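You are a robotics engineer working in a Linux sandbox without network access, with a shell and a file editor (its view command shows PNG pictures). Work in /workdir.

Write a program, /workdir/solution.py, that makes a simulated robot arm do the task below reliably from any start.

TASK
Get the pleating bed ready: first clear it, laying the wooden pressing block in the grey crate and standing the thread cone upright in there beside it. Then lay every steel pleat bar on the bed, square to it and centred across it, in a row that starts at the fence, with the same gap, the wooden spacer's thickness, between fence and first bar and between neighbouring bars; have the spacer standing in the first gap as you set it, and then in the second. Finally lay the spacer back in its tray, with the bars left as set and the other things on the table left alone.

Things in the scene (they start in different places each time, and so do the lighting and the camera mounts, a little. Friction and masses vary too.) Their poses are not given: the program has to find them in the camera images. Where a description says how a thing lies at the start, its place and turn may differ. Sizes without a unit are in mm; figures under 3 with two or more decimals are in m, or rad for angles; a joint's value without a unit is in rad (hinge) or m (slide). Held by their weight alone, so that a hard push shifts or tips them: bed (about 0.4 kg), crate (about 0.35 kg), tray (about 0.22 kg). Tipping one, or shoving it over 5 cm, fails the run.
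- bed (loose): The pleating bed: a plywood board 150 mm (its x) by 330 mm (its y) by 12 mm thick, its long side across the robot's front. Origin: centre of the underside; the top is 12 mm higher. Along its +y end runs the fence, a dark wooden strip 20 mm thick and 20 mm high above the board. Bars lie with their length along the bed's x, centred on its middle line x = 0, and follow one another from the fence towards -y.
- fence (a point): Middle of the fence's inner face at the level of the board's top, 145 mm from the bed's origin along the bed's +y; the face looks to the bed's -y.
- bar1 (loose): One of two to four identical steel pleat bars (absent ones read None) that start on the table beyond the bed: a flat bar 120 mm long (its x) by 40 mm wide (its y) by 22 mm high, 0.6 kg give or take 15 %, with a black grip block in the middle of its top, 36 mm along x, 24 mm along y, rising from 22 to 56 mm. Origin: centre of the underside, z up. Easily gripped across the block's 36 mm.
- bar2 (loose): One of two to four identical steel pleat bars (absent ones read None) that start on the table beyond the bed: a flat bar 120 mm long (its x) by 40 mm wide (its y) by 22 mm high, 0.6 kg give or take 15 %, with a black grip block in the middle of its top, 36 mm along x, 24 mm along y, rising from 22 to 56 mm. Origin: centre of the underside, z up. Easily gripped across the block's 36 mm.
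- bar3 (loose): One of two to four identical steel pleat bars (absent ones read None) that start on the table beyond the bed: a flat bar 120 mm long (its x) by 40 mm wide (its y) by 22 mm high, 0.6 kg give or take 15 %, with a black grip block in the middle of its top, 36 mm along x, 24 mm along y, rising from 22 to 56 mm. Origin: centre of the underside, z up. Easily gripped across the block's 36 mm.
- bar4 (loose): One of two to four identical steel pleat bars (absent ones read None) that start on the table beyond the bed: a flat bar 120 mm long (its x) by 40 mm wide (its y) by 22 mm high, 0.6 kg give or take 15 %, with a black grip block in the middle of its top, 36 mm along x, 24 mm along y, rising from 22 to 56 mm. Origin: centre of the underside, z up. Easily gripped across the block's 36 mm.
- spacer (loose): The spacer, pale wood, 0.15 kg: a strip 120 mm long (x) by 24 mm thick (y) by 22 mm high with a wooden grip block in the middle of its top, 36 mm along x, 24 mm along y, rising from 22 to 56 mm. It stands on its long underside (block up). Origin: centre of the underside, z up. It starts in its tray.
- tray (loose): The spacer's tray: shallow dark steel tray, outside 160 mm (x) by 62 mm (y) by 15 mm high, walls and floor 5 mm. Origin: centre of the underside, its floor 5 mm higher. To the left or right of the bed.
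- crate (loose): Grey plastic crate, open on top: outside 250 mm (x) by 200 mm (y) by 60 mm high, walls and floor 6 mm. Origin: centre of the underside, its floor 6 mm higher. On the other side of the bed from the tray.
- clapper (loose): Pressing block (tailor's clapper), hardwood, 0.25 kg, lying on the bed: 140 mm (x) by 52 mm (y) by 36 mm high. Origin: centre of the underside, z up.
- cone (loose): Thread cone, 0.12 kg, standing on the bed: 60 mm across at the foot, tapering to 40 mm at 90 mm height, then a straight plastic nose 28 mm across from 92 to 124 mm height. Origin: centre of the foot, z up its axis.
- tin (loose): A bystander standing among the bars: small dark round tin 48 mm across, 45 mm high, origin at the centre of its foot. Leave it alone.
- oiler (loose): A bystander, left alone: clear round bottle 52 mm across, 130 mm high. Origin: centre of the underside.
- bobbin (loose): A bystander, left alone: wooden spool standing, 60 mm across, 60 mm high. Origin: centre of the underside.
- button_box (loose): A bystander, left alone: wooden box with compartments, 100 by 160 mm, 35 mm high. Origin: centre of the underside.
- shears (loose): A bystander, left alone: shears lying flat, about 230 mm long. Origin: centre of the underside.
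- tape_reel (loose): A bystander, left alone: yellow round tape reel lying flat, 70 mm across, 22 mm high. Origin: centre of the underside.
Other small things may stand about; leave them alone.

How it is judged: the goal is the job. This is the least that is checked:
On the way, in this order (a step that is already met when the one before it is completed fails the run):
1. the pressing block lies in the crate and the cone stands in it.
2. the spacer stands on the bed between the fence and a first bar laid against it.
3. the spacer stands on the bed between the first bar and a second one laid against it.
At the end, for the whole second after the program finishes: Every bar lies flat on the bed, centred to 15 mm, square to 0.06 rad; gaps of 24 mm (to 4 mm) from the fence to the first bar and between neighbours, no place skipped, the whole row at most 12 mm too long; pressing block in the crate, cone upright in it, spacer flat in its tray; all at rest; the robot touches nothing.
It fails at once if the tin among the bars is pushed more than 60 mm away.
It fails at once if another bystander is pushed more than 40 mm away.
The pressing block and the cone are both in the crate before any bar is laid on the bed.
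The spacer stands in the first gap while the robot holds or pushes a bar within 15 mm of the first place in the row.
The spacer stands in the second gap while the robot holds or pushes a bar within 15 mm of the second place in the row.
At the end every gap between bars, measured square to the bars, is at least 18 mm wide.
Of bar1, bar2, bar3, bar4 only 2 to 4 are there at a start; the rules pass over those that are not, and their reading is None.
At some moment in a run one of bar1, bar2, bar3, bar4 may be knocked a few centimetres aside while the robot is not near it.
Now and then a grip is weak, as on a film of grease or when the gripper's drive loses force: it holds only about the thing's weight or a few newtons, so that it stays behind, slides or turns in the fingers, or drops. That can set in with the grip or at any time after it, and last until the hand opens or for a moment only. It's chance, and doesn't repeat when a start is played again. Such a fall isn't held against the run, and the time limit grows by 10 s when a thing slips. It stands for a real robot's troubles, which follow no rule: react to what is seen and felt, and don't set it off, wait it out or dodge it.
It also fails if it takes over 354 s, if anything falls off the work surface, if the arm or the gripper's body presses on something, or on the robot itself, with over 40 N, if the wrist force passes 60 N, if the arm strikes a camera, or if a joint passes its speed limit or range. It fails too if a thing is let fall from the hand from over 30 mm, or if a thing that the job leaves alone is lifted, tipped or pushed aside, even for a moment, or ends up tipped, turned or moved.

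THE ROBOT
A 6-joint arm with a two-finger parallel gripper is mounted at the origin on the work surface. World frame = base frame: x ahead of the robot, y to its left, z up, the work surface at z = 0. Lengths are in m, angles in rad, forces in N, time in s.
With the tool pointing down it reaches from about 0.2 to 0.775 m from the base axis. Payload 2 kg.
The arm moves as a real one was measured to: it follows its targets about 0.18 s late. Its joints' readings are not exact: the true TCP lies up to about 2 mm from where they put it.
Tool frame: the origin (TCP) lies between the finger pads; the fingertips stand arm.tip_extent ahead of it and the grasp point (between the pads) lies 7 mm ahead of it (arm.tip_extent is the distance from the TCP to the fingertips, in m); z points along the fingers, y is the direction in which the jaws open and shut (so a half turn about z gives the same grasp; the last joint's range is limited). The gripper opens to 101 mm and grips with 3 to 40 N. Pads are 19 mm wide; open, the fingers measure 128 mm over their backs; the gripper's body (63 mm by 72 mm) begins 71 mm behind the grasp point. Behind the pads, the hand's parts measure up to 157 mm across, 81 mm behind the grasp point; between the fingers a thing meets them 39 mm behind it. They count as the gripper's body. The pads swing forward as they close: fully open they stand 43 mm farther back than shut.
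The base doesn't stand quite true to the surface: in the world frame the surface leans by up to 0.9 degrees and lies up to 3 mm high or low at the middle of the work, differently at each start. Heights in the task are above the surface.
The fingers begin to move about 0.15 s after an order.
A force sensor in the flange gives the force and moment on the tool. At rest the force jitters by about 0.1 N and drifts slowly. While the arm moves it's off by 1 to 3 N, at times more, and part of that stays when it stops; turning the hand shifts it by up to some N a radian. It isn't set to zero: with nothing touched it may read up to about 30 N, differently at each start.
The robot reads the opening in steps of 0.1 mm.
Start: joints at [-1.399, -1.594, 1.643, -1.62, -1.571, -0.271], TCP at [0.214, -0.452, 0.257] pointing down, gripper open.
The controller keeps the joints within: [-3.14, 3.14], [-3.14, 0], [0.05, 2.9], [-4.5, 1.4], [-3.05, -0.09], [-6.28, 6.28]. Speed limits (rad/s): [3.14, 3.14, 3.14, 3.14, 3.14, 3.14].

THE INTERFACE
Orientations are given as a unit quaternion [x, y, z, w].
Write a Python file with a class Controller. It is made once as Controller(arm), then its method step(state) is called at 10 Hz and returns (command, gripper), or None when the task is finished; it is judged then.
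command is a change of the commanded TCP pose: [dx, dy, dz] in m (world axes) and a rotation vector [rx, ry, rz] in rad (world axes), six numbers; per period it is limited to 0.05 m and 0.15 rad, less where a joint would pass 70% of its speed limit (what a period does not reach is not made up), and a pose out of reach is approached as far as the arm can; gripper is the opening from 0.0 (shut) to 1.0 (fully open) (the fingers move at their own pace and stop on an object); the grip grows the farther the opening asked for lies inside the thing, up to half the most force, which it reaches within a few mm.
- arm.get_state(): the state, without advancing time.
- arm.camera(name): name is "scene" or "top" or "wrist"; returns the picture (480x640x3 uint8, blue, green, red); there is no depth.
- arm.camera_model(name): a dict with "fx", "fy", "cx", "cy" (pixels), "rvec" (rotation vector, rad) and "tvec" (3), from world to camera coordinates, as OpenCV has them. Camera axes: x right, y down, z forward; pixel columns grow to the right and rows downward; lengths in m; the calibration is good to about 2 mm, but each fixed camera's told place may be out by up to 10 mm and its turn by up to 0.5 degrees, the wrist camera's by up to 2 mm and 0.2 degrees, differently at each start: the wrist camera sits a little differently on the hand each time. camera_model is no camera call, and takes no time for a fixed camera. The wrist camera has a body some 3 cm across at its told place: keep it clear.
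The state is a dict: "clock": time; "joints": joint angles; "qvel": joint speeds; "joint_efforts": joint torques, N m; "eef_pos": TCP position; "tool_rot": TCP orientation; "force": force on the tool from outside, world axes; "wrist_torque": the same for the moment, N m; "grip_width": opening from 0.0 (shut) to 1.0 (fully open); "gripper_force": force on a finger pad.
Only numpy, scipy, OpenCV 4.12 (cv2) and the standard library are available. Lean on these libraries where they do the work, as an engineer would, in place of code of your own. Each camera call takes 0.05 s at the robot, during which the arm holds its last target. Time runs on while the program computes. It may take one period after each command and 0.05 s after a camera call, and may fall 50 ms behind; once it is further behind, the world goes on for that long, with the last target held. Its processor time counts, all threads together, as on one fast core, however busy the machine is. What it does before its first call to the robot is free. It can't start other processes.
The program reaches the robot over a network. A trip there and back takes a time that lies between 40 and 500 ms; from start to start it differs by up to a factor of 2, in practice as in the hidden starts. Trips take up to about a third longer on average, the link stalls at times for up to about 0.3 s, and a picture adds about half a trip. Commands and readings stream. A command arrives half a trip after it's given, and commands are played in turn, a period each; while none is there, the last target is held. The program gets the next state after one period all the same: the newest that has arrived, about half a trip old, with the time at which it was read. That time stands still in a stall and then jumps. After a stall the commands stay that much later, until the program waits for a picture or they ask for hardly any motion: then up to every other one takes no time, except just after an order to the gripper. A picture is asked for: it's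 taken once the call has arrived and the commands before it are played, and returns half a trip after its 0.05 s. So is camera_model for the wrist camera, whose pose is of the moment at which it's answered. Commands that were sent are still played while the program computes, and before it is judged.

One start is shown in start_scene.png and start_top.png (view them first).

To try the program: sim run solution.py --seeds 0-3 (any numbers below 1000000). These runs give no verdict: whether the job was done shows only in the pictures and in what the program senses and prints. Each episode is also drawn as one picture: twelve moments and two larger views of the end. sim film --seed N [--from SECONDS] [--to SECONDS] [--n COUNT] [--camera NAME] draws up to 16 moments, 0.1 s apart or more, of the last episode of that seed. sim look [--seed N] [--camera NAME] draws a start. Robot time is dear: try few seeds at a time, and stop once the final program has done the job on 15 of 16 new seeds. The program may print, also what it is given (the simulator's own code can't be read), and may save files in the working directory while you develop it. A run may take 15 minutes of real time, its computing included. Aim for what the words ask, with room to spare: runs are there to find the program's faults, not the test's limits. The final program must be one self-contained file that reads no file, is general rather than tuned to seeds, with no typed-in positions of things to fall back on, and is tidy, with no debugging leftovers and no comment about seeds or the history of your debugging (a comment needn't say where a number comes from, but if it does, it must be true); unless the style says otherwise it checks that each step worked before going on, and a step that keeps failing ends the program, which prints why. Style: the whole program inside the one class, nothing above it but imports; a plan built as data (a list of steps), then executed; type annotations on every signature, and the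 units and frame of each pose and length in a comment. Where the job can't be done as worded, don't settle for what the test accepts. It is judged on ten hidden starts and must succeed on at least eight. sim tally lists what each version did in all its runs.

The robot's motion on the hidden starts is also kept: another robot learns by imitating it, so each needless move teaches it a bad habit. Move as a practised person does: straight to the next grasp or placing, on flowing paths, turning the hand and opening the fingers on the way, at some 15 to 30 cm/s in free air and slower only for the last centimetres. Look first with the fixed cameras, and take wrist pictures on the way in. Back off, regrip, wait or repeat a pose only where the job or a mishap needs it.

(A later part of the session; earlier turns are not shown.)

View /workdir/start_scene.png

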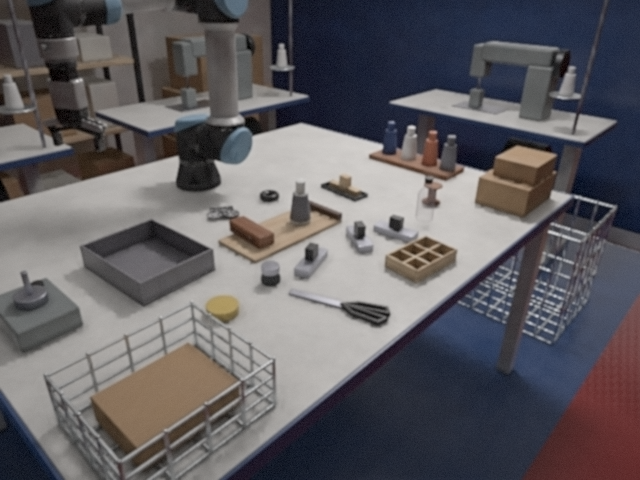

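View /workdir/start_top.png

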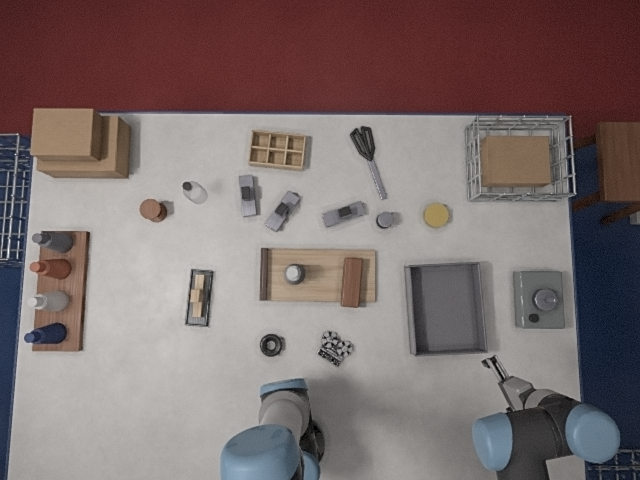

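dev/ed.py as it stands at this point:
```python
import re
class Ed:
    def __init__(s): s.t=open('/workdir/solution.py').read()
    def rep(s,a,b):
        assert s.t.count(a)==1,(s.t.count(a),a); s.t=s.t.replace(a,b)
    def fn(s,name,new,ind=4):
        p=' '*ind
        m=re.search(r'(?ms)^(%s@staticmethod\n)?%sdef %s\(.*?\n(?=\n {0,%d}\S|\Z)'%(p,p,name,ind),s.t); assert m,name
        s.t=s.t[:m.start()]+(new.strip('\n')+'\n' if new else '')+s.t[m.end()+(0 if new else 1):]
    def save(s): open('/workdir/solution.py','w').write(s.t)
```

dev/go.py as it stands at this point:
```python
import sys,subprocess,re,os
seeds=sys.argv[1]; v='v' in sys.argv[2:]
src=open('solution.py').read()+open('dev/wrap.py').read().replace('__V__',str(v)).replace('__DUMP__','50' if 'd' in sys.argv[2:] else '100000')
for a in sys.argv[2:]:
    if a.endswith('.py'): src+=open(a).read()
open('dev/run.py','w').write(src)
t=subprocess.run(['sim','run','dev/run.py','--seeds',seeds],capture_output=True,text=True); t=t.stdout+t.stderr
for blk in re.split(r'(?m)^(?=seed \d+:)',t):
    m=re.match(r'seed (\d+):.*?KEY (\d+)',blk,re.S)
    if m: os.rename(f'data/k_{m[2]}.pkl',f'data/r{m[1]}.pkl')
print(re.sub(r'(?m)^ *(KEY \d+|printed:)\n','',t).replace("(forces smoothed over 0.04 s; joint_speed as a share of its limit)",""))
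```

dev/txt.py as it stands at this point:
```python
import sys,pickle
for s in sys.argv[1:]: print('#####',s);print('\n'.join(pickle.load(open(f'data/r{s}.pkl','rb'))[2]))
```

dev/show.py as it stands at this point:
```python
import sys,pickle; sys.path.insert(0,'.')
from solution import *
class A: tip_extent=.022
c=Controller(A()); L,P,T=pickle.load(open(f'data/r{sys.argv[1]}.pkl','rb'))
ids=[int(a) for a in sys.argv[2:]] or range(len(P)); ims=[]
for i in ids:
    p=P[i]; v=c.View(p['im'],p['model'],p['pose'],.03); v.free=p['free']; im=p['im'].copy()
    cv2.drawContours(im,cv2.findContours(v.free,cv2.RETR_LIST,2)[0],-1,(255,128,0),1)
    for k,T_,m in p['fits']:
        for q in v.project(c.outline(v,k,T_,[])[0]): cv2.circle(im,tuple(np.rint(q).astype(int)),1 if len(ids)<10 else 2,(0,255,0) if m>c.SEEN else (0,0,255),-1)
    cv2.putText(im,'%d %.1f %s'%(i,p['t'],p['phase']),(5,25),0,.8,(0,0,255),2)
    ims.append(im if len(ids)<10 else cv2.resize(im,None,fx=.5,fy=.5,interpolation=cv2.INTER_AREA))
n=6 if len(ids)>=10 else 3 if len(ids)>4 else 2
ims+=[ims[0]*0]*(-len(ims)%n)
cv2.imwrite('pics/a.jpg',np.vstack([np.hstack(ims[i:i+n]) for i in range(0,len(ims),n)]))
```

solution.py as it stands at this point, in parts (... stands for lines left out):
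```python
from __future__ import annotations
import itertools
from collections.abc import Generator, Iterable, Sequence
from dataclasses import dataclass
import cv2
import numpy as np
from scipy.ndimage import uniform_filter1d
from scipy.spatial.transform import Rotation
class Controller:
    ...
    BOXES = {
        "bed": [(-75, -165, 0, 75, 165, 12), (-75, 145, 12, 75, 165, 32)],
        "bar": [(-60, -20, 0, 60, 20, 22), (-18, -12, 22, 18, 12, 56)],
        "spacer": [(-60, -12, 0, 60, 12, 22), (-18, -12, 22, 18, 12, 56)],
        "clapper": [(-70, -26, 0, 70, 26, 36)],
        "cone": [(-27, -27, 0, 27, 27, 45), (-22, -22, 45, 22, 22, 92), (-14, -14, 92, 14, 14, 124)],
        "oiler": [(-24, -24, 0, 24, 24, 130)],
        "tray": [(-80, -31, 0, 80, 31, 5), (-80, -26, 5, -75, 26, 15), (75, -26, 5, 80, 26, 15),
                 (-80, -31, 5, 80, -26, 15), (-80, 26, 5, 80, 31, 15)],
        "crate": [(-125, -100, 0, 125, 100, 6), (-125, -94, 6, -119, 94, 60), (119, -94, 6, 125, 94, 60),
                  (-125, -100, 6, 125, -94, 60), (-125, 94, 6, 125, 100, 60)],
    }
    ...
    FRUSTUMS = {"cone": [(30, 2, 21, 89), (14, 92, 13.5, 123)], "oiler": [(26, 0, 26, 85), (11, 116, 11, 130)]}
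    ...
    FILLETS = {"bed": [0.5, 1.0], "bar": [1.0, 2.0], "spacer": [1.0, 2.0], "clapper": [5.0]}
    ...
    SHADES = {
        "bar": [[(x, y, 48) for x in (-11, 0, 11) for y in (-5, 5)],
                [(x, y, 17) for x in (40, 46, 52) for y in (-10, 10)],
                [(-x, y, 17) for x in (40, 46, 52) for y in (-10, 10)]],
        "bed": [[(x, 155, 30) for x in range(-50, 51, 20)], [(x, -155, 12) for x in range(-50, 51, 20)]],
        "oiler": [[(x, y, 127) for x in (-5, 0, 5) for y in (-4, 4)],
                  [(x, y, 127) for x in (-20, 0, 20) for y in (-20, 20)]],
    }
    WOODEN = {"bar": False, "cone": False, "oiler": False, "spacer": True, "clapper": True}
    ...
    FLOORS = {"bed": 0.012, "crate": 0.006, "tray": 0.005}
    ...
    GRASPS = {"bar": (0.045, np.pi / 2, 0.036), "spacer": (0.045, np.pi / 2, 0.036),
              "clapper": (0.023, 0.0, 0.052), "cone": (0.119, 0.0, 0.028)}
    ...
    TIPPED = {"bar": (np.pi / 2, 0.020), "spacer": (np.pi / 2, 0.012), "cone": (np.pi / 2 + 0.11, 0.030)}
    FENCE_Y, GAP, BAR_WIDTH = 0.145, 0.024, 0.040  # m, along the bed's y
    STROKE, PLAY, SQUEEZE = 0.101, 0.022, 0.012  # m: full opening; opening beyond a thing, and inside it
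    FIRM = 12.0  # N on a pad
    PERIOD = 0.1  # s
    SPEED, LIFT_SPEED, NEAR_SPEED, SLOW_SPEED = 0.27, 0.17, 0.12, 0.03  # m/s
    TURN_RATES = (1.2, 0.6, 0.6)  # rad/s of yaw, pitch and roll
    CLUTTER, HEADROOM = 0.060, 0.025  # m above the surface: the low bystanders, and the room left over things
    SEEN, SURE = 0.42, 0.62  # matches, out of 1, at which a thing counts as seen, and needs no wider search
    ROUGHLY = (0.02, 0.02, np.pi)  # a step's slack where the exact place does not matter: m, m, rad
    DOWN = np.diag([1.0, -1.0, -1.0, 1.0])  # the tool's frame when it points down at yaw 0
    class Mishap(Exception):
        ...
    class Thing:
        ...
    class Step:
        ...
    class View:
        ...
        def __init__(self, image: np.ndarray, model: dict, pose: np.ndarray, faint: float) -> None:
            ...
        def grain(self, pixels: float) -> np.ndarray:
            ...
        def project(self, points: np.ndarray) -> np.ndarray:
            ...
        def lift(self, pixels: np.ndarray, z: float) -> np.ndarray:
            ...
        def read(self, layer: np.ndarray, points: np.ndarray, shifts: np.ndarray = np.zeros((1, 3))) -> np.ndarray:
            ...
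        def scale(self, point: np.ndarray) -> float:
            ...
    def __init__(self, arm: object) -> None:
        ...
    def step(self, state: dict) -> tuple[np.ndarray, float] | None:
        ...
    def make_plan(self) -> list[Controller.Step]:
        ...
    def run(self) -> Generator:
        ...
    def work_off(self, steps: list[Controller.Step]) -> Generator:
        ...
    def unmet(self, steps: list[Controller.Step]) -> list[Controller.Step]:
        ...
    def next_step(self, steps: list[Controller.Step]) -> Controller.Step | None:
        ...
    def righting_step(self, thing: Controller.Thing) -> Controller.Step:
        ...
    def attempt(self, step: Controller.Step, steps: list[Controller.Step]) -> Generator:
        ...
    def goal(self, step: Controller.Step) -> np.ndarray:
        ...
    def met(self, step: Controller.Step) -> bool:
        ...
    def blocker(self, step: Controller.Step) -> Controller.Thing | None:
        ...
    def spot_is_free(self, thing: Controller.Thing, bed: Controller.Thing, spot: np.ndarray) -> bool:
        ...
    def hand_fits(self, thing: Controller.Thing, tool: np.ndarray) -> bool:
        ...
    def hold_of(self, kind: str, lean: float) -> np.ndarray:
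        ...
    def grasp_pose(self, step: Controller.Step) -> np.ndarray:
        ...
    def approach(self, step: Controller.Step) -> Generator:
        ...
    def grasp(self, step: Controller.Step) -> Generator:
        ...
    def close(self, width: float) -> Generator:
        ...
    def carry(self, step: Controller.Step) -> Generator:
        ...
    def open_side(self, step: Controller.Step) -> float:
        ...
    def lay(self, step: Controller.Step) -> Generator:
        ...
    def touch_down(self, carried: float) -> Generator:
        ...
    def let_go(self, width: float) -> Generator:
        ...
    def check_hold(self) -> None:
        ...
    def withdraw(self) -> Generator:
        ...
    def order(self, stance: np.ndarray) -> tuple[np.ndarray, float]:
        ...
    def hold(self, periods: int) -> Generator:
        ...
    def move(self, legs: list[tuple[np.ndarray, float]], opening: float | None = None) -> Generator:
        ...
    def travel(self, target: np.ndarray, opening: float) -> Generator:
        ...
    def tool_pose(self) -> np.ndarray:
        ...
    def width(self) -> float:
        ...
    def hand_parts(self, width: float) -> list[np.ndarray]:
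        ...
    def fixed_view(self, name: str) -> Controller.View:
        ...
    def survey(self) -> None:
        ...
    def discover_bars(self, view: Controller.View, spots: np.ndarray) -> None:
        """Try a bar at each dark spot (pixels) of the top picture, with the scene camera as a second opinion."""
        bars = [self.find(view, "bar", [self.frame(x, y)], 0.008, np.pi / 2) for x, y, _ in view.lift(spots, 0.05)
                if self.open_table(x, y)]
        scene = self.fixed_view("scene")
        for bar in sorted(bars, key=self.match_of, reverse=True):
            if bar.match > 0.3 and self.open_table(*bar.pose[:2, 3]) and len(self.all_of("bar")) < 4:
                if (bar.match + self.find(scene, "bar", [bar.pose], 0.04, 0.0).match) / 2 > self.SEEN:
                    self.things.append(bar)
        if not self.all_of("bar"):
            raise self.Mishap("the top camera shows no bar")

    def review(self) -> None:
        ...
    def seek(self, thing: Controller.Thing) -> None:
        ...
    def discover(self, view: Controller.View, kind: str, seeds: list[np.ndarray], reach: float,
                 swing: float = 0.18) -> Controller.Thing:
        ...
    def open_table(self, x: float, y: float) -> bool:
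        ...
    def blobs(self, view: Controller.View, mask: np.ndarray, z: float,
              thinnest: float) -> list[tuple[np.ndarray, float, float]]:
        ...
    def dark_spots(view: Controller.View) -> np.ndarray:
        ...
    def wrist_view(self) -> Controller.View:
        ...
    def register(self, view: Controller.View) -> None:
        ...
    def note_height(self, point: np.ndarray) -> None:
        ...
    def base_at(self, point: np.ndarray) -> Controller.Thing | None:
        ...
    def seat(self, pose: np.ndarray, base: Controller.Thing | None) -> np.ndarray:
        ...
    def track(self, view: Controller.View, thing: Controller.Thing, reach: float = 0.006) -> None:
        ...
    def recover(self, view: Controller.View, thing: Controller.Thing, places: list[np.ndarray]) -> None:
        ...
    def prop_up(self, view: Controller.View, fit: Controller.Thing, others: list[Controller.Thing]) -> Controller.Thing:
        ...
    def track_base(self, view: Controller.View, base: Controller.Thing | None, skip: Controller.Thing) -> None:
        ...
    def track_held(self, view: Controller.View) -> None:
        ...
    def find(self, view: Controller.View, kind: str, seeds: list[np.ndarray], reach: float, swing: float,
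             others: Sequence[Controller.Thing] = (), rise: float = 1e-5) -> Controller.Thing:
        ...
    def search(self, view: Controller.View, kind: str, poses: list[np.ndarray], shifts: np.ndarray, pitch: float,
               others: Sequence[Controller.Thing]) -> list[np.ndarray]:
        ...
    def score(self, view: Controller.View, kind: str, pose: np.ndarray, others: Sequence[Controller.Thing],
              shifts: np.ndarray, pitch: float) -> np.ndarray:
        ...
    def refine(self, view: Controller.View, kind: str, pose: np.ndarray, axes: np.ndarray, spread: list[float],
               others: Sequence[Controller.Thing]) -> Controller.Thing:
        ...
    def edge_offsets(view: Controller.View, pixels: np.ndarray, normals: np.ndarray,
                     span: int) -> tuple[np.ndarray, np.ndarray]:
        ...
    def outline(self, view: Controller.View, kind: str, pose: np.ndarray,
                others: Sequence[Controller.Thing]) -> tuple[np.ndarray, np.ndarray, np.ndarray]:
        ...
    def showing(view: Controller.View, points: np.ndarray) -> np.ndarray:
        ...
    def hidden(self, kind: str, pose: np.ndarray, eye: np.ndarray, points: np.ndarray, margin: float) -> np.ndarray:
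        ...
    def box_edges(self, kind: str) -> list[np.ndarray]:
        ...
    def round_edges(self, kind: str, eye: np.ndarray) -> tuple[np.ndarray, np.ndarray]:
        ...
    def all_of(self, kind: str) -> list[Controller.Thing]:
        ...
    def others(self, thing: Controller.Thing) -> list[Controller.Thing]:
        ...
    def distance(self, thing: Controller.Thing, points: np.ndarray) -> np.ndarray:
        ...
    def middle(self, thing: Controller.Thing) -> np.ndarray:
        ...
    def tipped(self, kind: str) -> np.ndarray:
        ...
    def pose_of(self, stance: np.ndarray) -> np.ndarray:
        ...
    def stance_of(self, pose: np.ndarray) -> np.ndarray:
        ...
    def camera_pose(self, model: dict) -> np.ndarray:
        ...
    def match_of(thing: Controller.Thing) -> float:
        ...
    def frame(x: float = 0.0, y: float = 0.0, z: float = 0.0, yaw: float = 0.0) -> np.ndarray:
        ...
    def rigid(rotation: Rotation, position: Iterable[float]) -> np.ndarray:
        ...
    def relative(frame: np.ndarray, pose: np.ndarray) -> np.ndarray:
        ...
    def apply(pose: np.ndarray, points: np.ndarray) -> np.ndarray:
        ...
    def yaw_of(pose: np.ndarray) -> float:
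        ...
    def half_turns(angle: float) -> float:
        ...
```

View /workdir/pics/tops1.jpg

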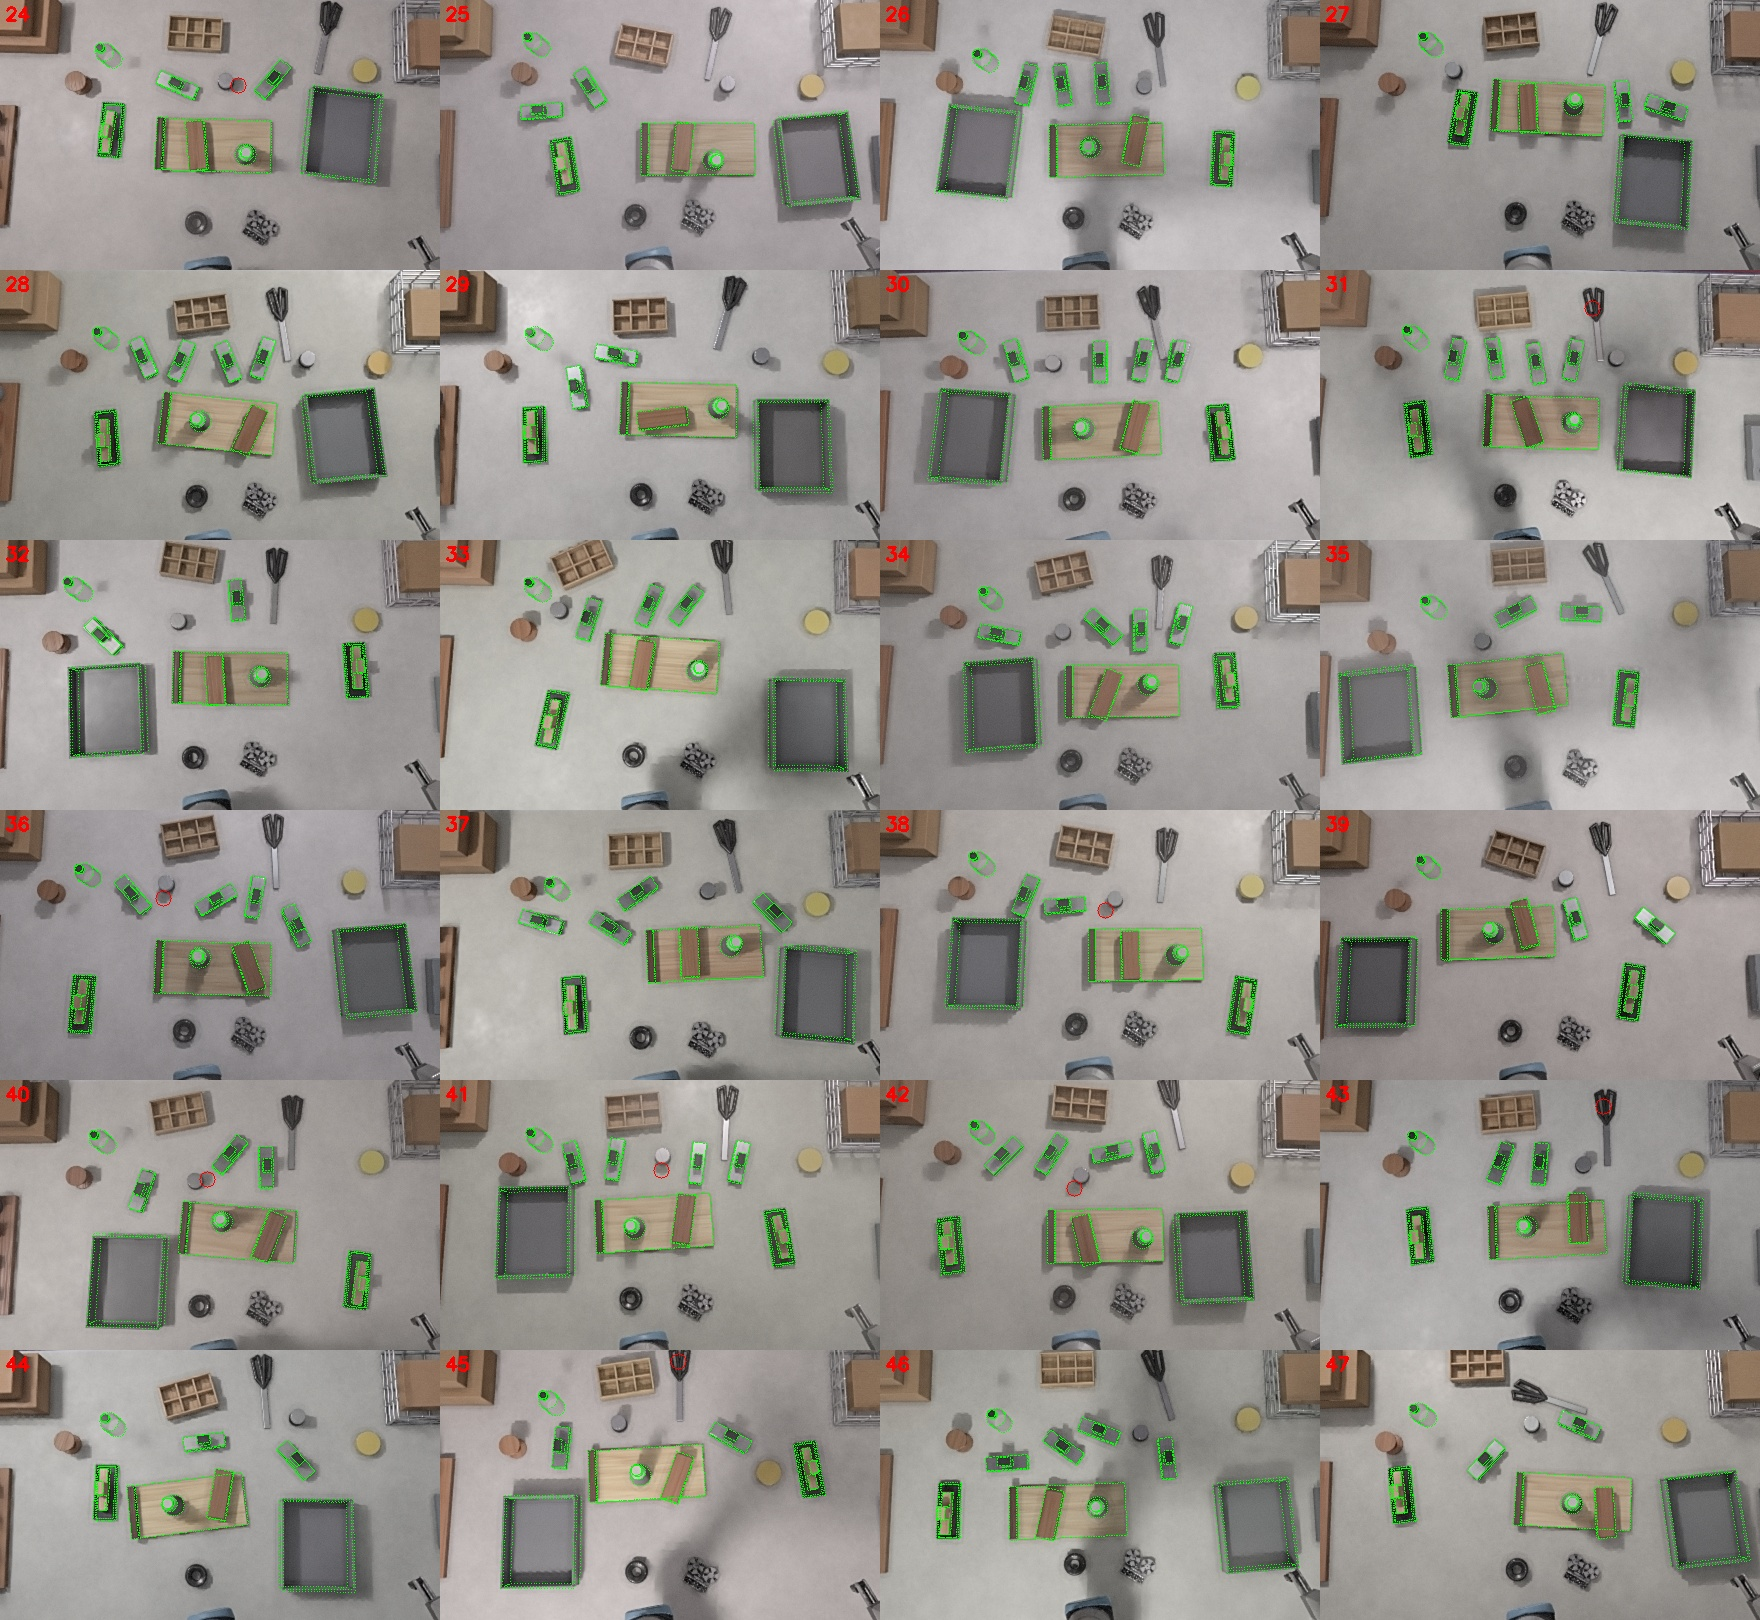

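```bash
cd /workdir; cat > dev/e4.py <<'E'
from ed import Ed
e=Ed()
e.rep('''                if (bar.match + self.find(scene, "bar", [bar.pose], 0.04, 0.0).match) / 2 > self.SEEN:''','''                if bar.match > 0.48 or bar.match + self.find(scene, "bar", [bar.pose], 0.04, 0.0).match > 0.8:''')
e.rep("of the top picture, with the scene camera as a second opinion.","of the top picture; the scene camera settles doubtful ones.")
e.save()
E
(cd dev; python3 e4.py); time python3 dev/go.py 0,4,37,42
```

```text
seed 0: ran (114.77 s, 4.47 s of it while the program computed)
  peaks : {'wrist_N': 21.99, 'joint_speed': 0.53}
    Stopped: 'spacer into the tray' keeps failing.
seed 4: ran (78.49 s, 3.13 s of it while the program computed)
  peaks : {'wrist_N': 13.38, 'joint_speed': 0.27}
       wrist gaps [24.7 23.4 24.4 24.6] x [0.5 0.6 0.7 1. ] yaw [-0.005  0.009 -0.003  0.001]
       top gaps [22.9 23.9 23.  24.3] [0.88 0.82 0.82 0.78 0.78 0.8  0.81 0.8  0.81]
    Done: the bed is ready.
seed 37: ran (83.88 s, 3.58 s of it while the program computed)
  peaks : {'wrist_N': 18.89, 'joint_speed': 0.47}
       wrist gaps [24.4 24.5 23.7 24.6] x [-0.   0.7  0.4  0.8] yaw [-0.008 -0.002  0.    -0.   ]
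       top gaps [23.1 23.9 23.8 24.4] [0.89 0.83 0.84 0.84 0.85 0.81 0.83 0.82 0.82]
    Done: the bed is ready.
seed 42: stopped at 84.97 s: the force at the wrist passed 60 N (84.97 s, 16.55 s of it while the program computed)
  peaks : {'wrist_N': 60.69, 'joint_speed': 0.33}
    43.6 s, spacer into gap 2: the spacer did not come to rest on its spot.
    44.9 s, spacer into gap 2: the spacer is not where it was expected.
    54.0 s, spacer into gap 2: the spacer is not where it was expected.
    63.4 s, spacer into gap 2: the spacer is not where it was expected.
    72.8 s, spacer into gap 2: the spacer is not where it was expected.
seed 0 drawn, picture: /workdir/pics/film_60_0.png
seed 4 drawn, picture: /workdir/pics/film_60_4.png
seed 37 drawn, picture: /workdir/pics/film_60_37.png
seed 42 drawn, picture: /workdir/pics/film_60_42.png
4 run


real	1m45.626s
user	0m0.039s
sys	0m0.032s
```

```bash
cd /workdir; python3 dev/txt.py 0 | awk '$1>68' | head -50; ls data/r*; python3 dev/show.py 0 26 27 28 29
```

View /workdir/pics/film_60_42.png

View /workdir/pics/a.jpg

```text
70.2    held bar 0.76 [ 0.9 -3.7  2.3] [-0.002  0.    -0.008] settle 0.5 cpu 0.04
70.2    track bed 0.92 [ 1.  -0.  -0.4] -0.002 cpu 0.02
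70.2    track bar 0.93 [ 0.2  0.6 -0.3] 0.000 cpu 0.02
71.6    touch after 0.7
72.1    track bed 0.93 [-0.3 -0.1  0.6] 0.000 cpu 0.02
72.1    track bar 0.90 [-0.1  0.1 -0.2] -0.003 cpu 0.02
72.1    track bar 0.74 [ 0.3 -0.3  0.8] 0.001 cpu 0.02
72.1    result [ 0.5 -0.4  0.3] 0.000
72.1 == spacer into the tray lag 0.36 [-3.3 10.2  3.4]
75.8    track bed 0.90 [-4.1  1.1 -0.2] -0.007 cpu 0.02
75.8    track bar 0.38 [ 0. -0. -0.] -0.000 cpu 0.08
75.8    track bar 0.80 [-0.4  0.9  0.1] -0.003 cpu 0.02
75.8    track spacer 0.64 [ 3.7 -2.7 -0.5] -0.027 cpu 0.06
75.8    result [-90.7 212.2   8.3] 0.073
75.8 == bar 1 onto the bed lag 0.36 [-3.4 10.3  3.4]
79.2    track bed 0.91 [ 2.9 -2.6 -0.4] 0.016 cpu 0.02
79.2    track spacer 0.55 [-0.2  2.2  0.1] -0.006 cpu 0.07
79.2    track bar 0.60 [ 0.5 -1.3  0. ] -0.000 cpu 0.09
79.2    track bar 0.86 [ 0.8 -2.3 -0.5] 0.008 cpu 0.08
79.2    result [ 0.7 -0.5 -0.1] -0.003
79.2 == spacer into the tray lag 0.36 [-3.4 10.3  3.4]
82.7    track bed 0.88 [-3.1  2.   0.2] -0.020 cpu 0.02
82.7    track bar 0.44 [-0.5 11.2 -0.1] -0.003 cpu 0.08
82.7    track bar 0.80 [-0.5  1.5  0. ] 0.001 cpu 0.02
82.7    track spacer 0.64 [ 1.9 -2.6  0.1] 0.020 cpu 0.07
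82.7    result [-91.  214.4   8.1] 0.103
82.7 == bar 1 onto the bed lag 0.36 [-3.4 10.3  3.5]
86.1    track bed 0.89 [ 2.9 -1.8 -0.1] 0.019 cpu 0.02
86.1    track bar 0.86 [  1.6 -13.4   0.2] 0.025 cpu 0.08
86.1    result [ 0.7 -0.8  0. ] 0.000
86.1 == spacer into the tray lag 0.36 [-3.4 10.3  3.5]
89.5    track bed 0.87 [-2.6  2.   0.2] -0.014 cpu 0.02
89.5    track bar 0.43 [-0.3 10.7 -0. ] -0.020 cpu 0.09
89.5    track bar 0.79 [-0.  -0.1  0. ] -0.001 cpu 0.02
89.5    track spacer 0.67 [ 1.6 -2.5  0.2] -0.024 cpu 0.06
89.5    result [-90.9 213.8   8.2] 0.098
89.5 == bar 1 onto the bed lag 0.36 [-3.5 10.4  3.5]
92.9    track bed 0.88 [ 2.  -1.9 -0.2] 0.007 cpu 0.02
92.9    track bar 0.85 [  1.8 -12.7  -0.2] 0.030 cpu 0.08
92.9    result [ 0.7 -1.   0. ] 0.003
92.9 == spacer into the tray lag 0.36 [-3.5 10.4  3.5]
96.2    track bed 0.87 [-1.9  1.7  0.4] -0.007 cpu 0.02
96.2    track bar 0.43 [-0.4 11.  -0.1] -0.022 cpu 0.09
96.2    track bar 0.78 [-0.   0.1 -0. ] 0.001 cpu 0.02
96.2    track spacer 0.65 [ 1.5 -2.3  0.4] -0.017 cpu 0.06
96.2    result [-90.8 213.4   8.4] 0.089
96.2 == bar 1 onto the bed lag 0.36 [-3.5 10.4  3.6]
99.7    track bed 0.87 [ 2.2 -1.8 -0.4] 0.010 cpu 0.02
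99.7    track bar 0.85 [  2.2 -12.6  -0.4] 0.028 cpu 0.08
99.7    result [ 0.9 -0.8 -0. ] -0.001
data/r0.pkl
data/r1.pkl
data/r2.pkl
data/r3.pkl
data/r37.pkl
data/r4.pkl
data/r9999.pkl
```

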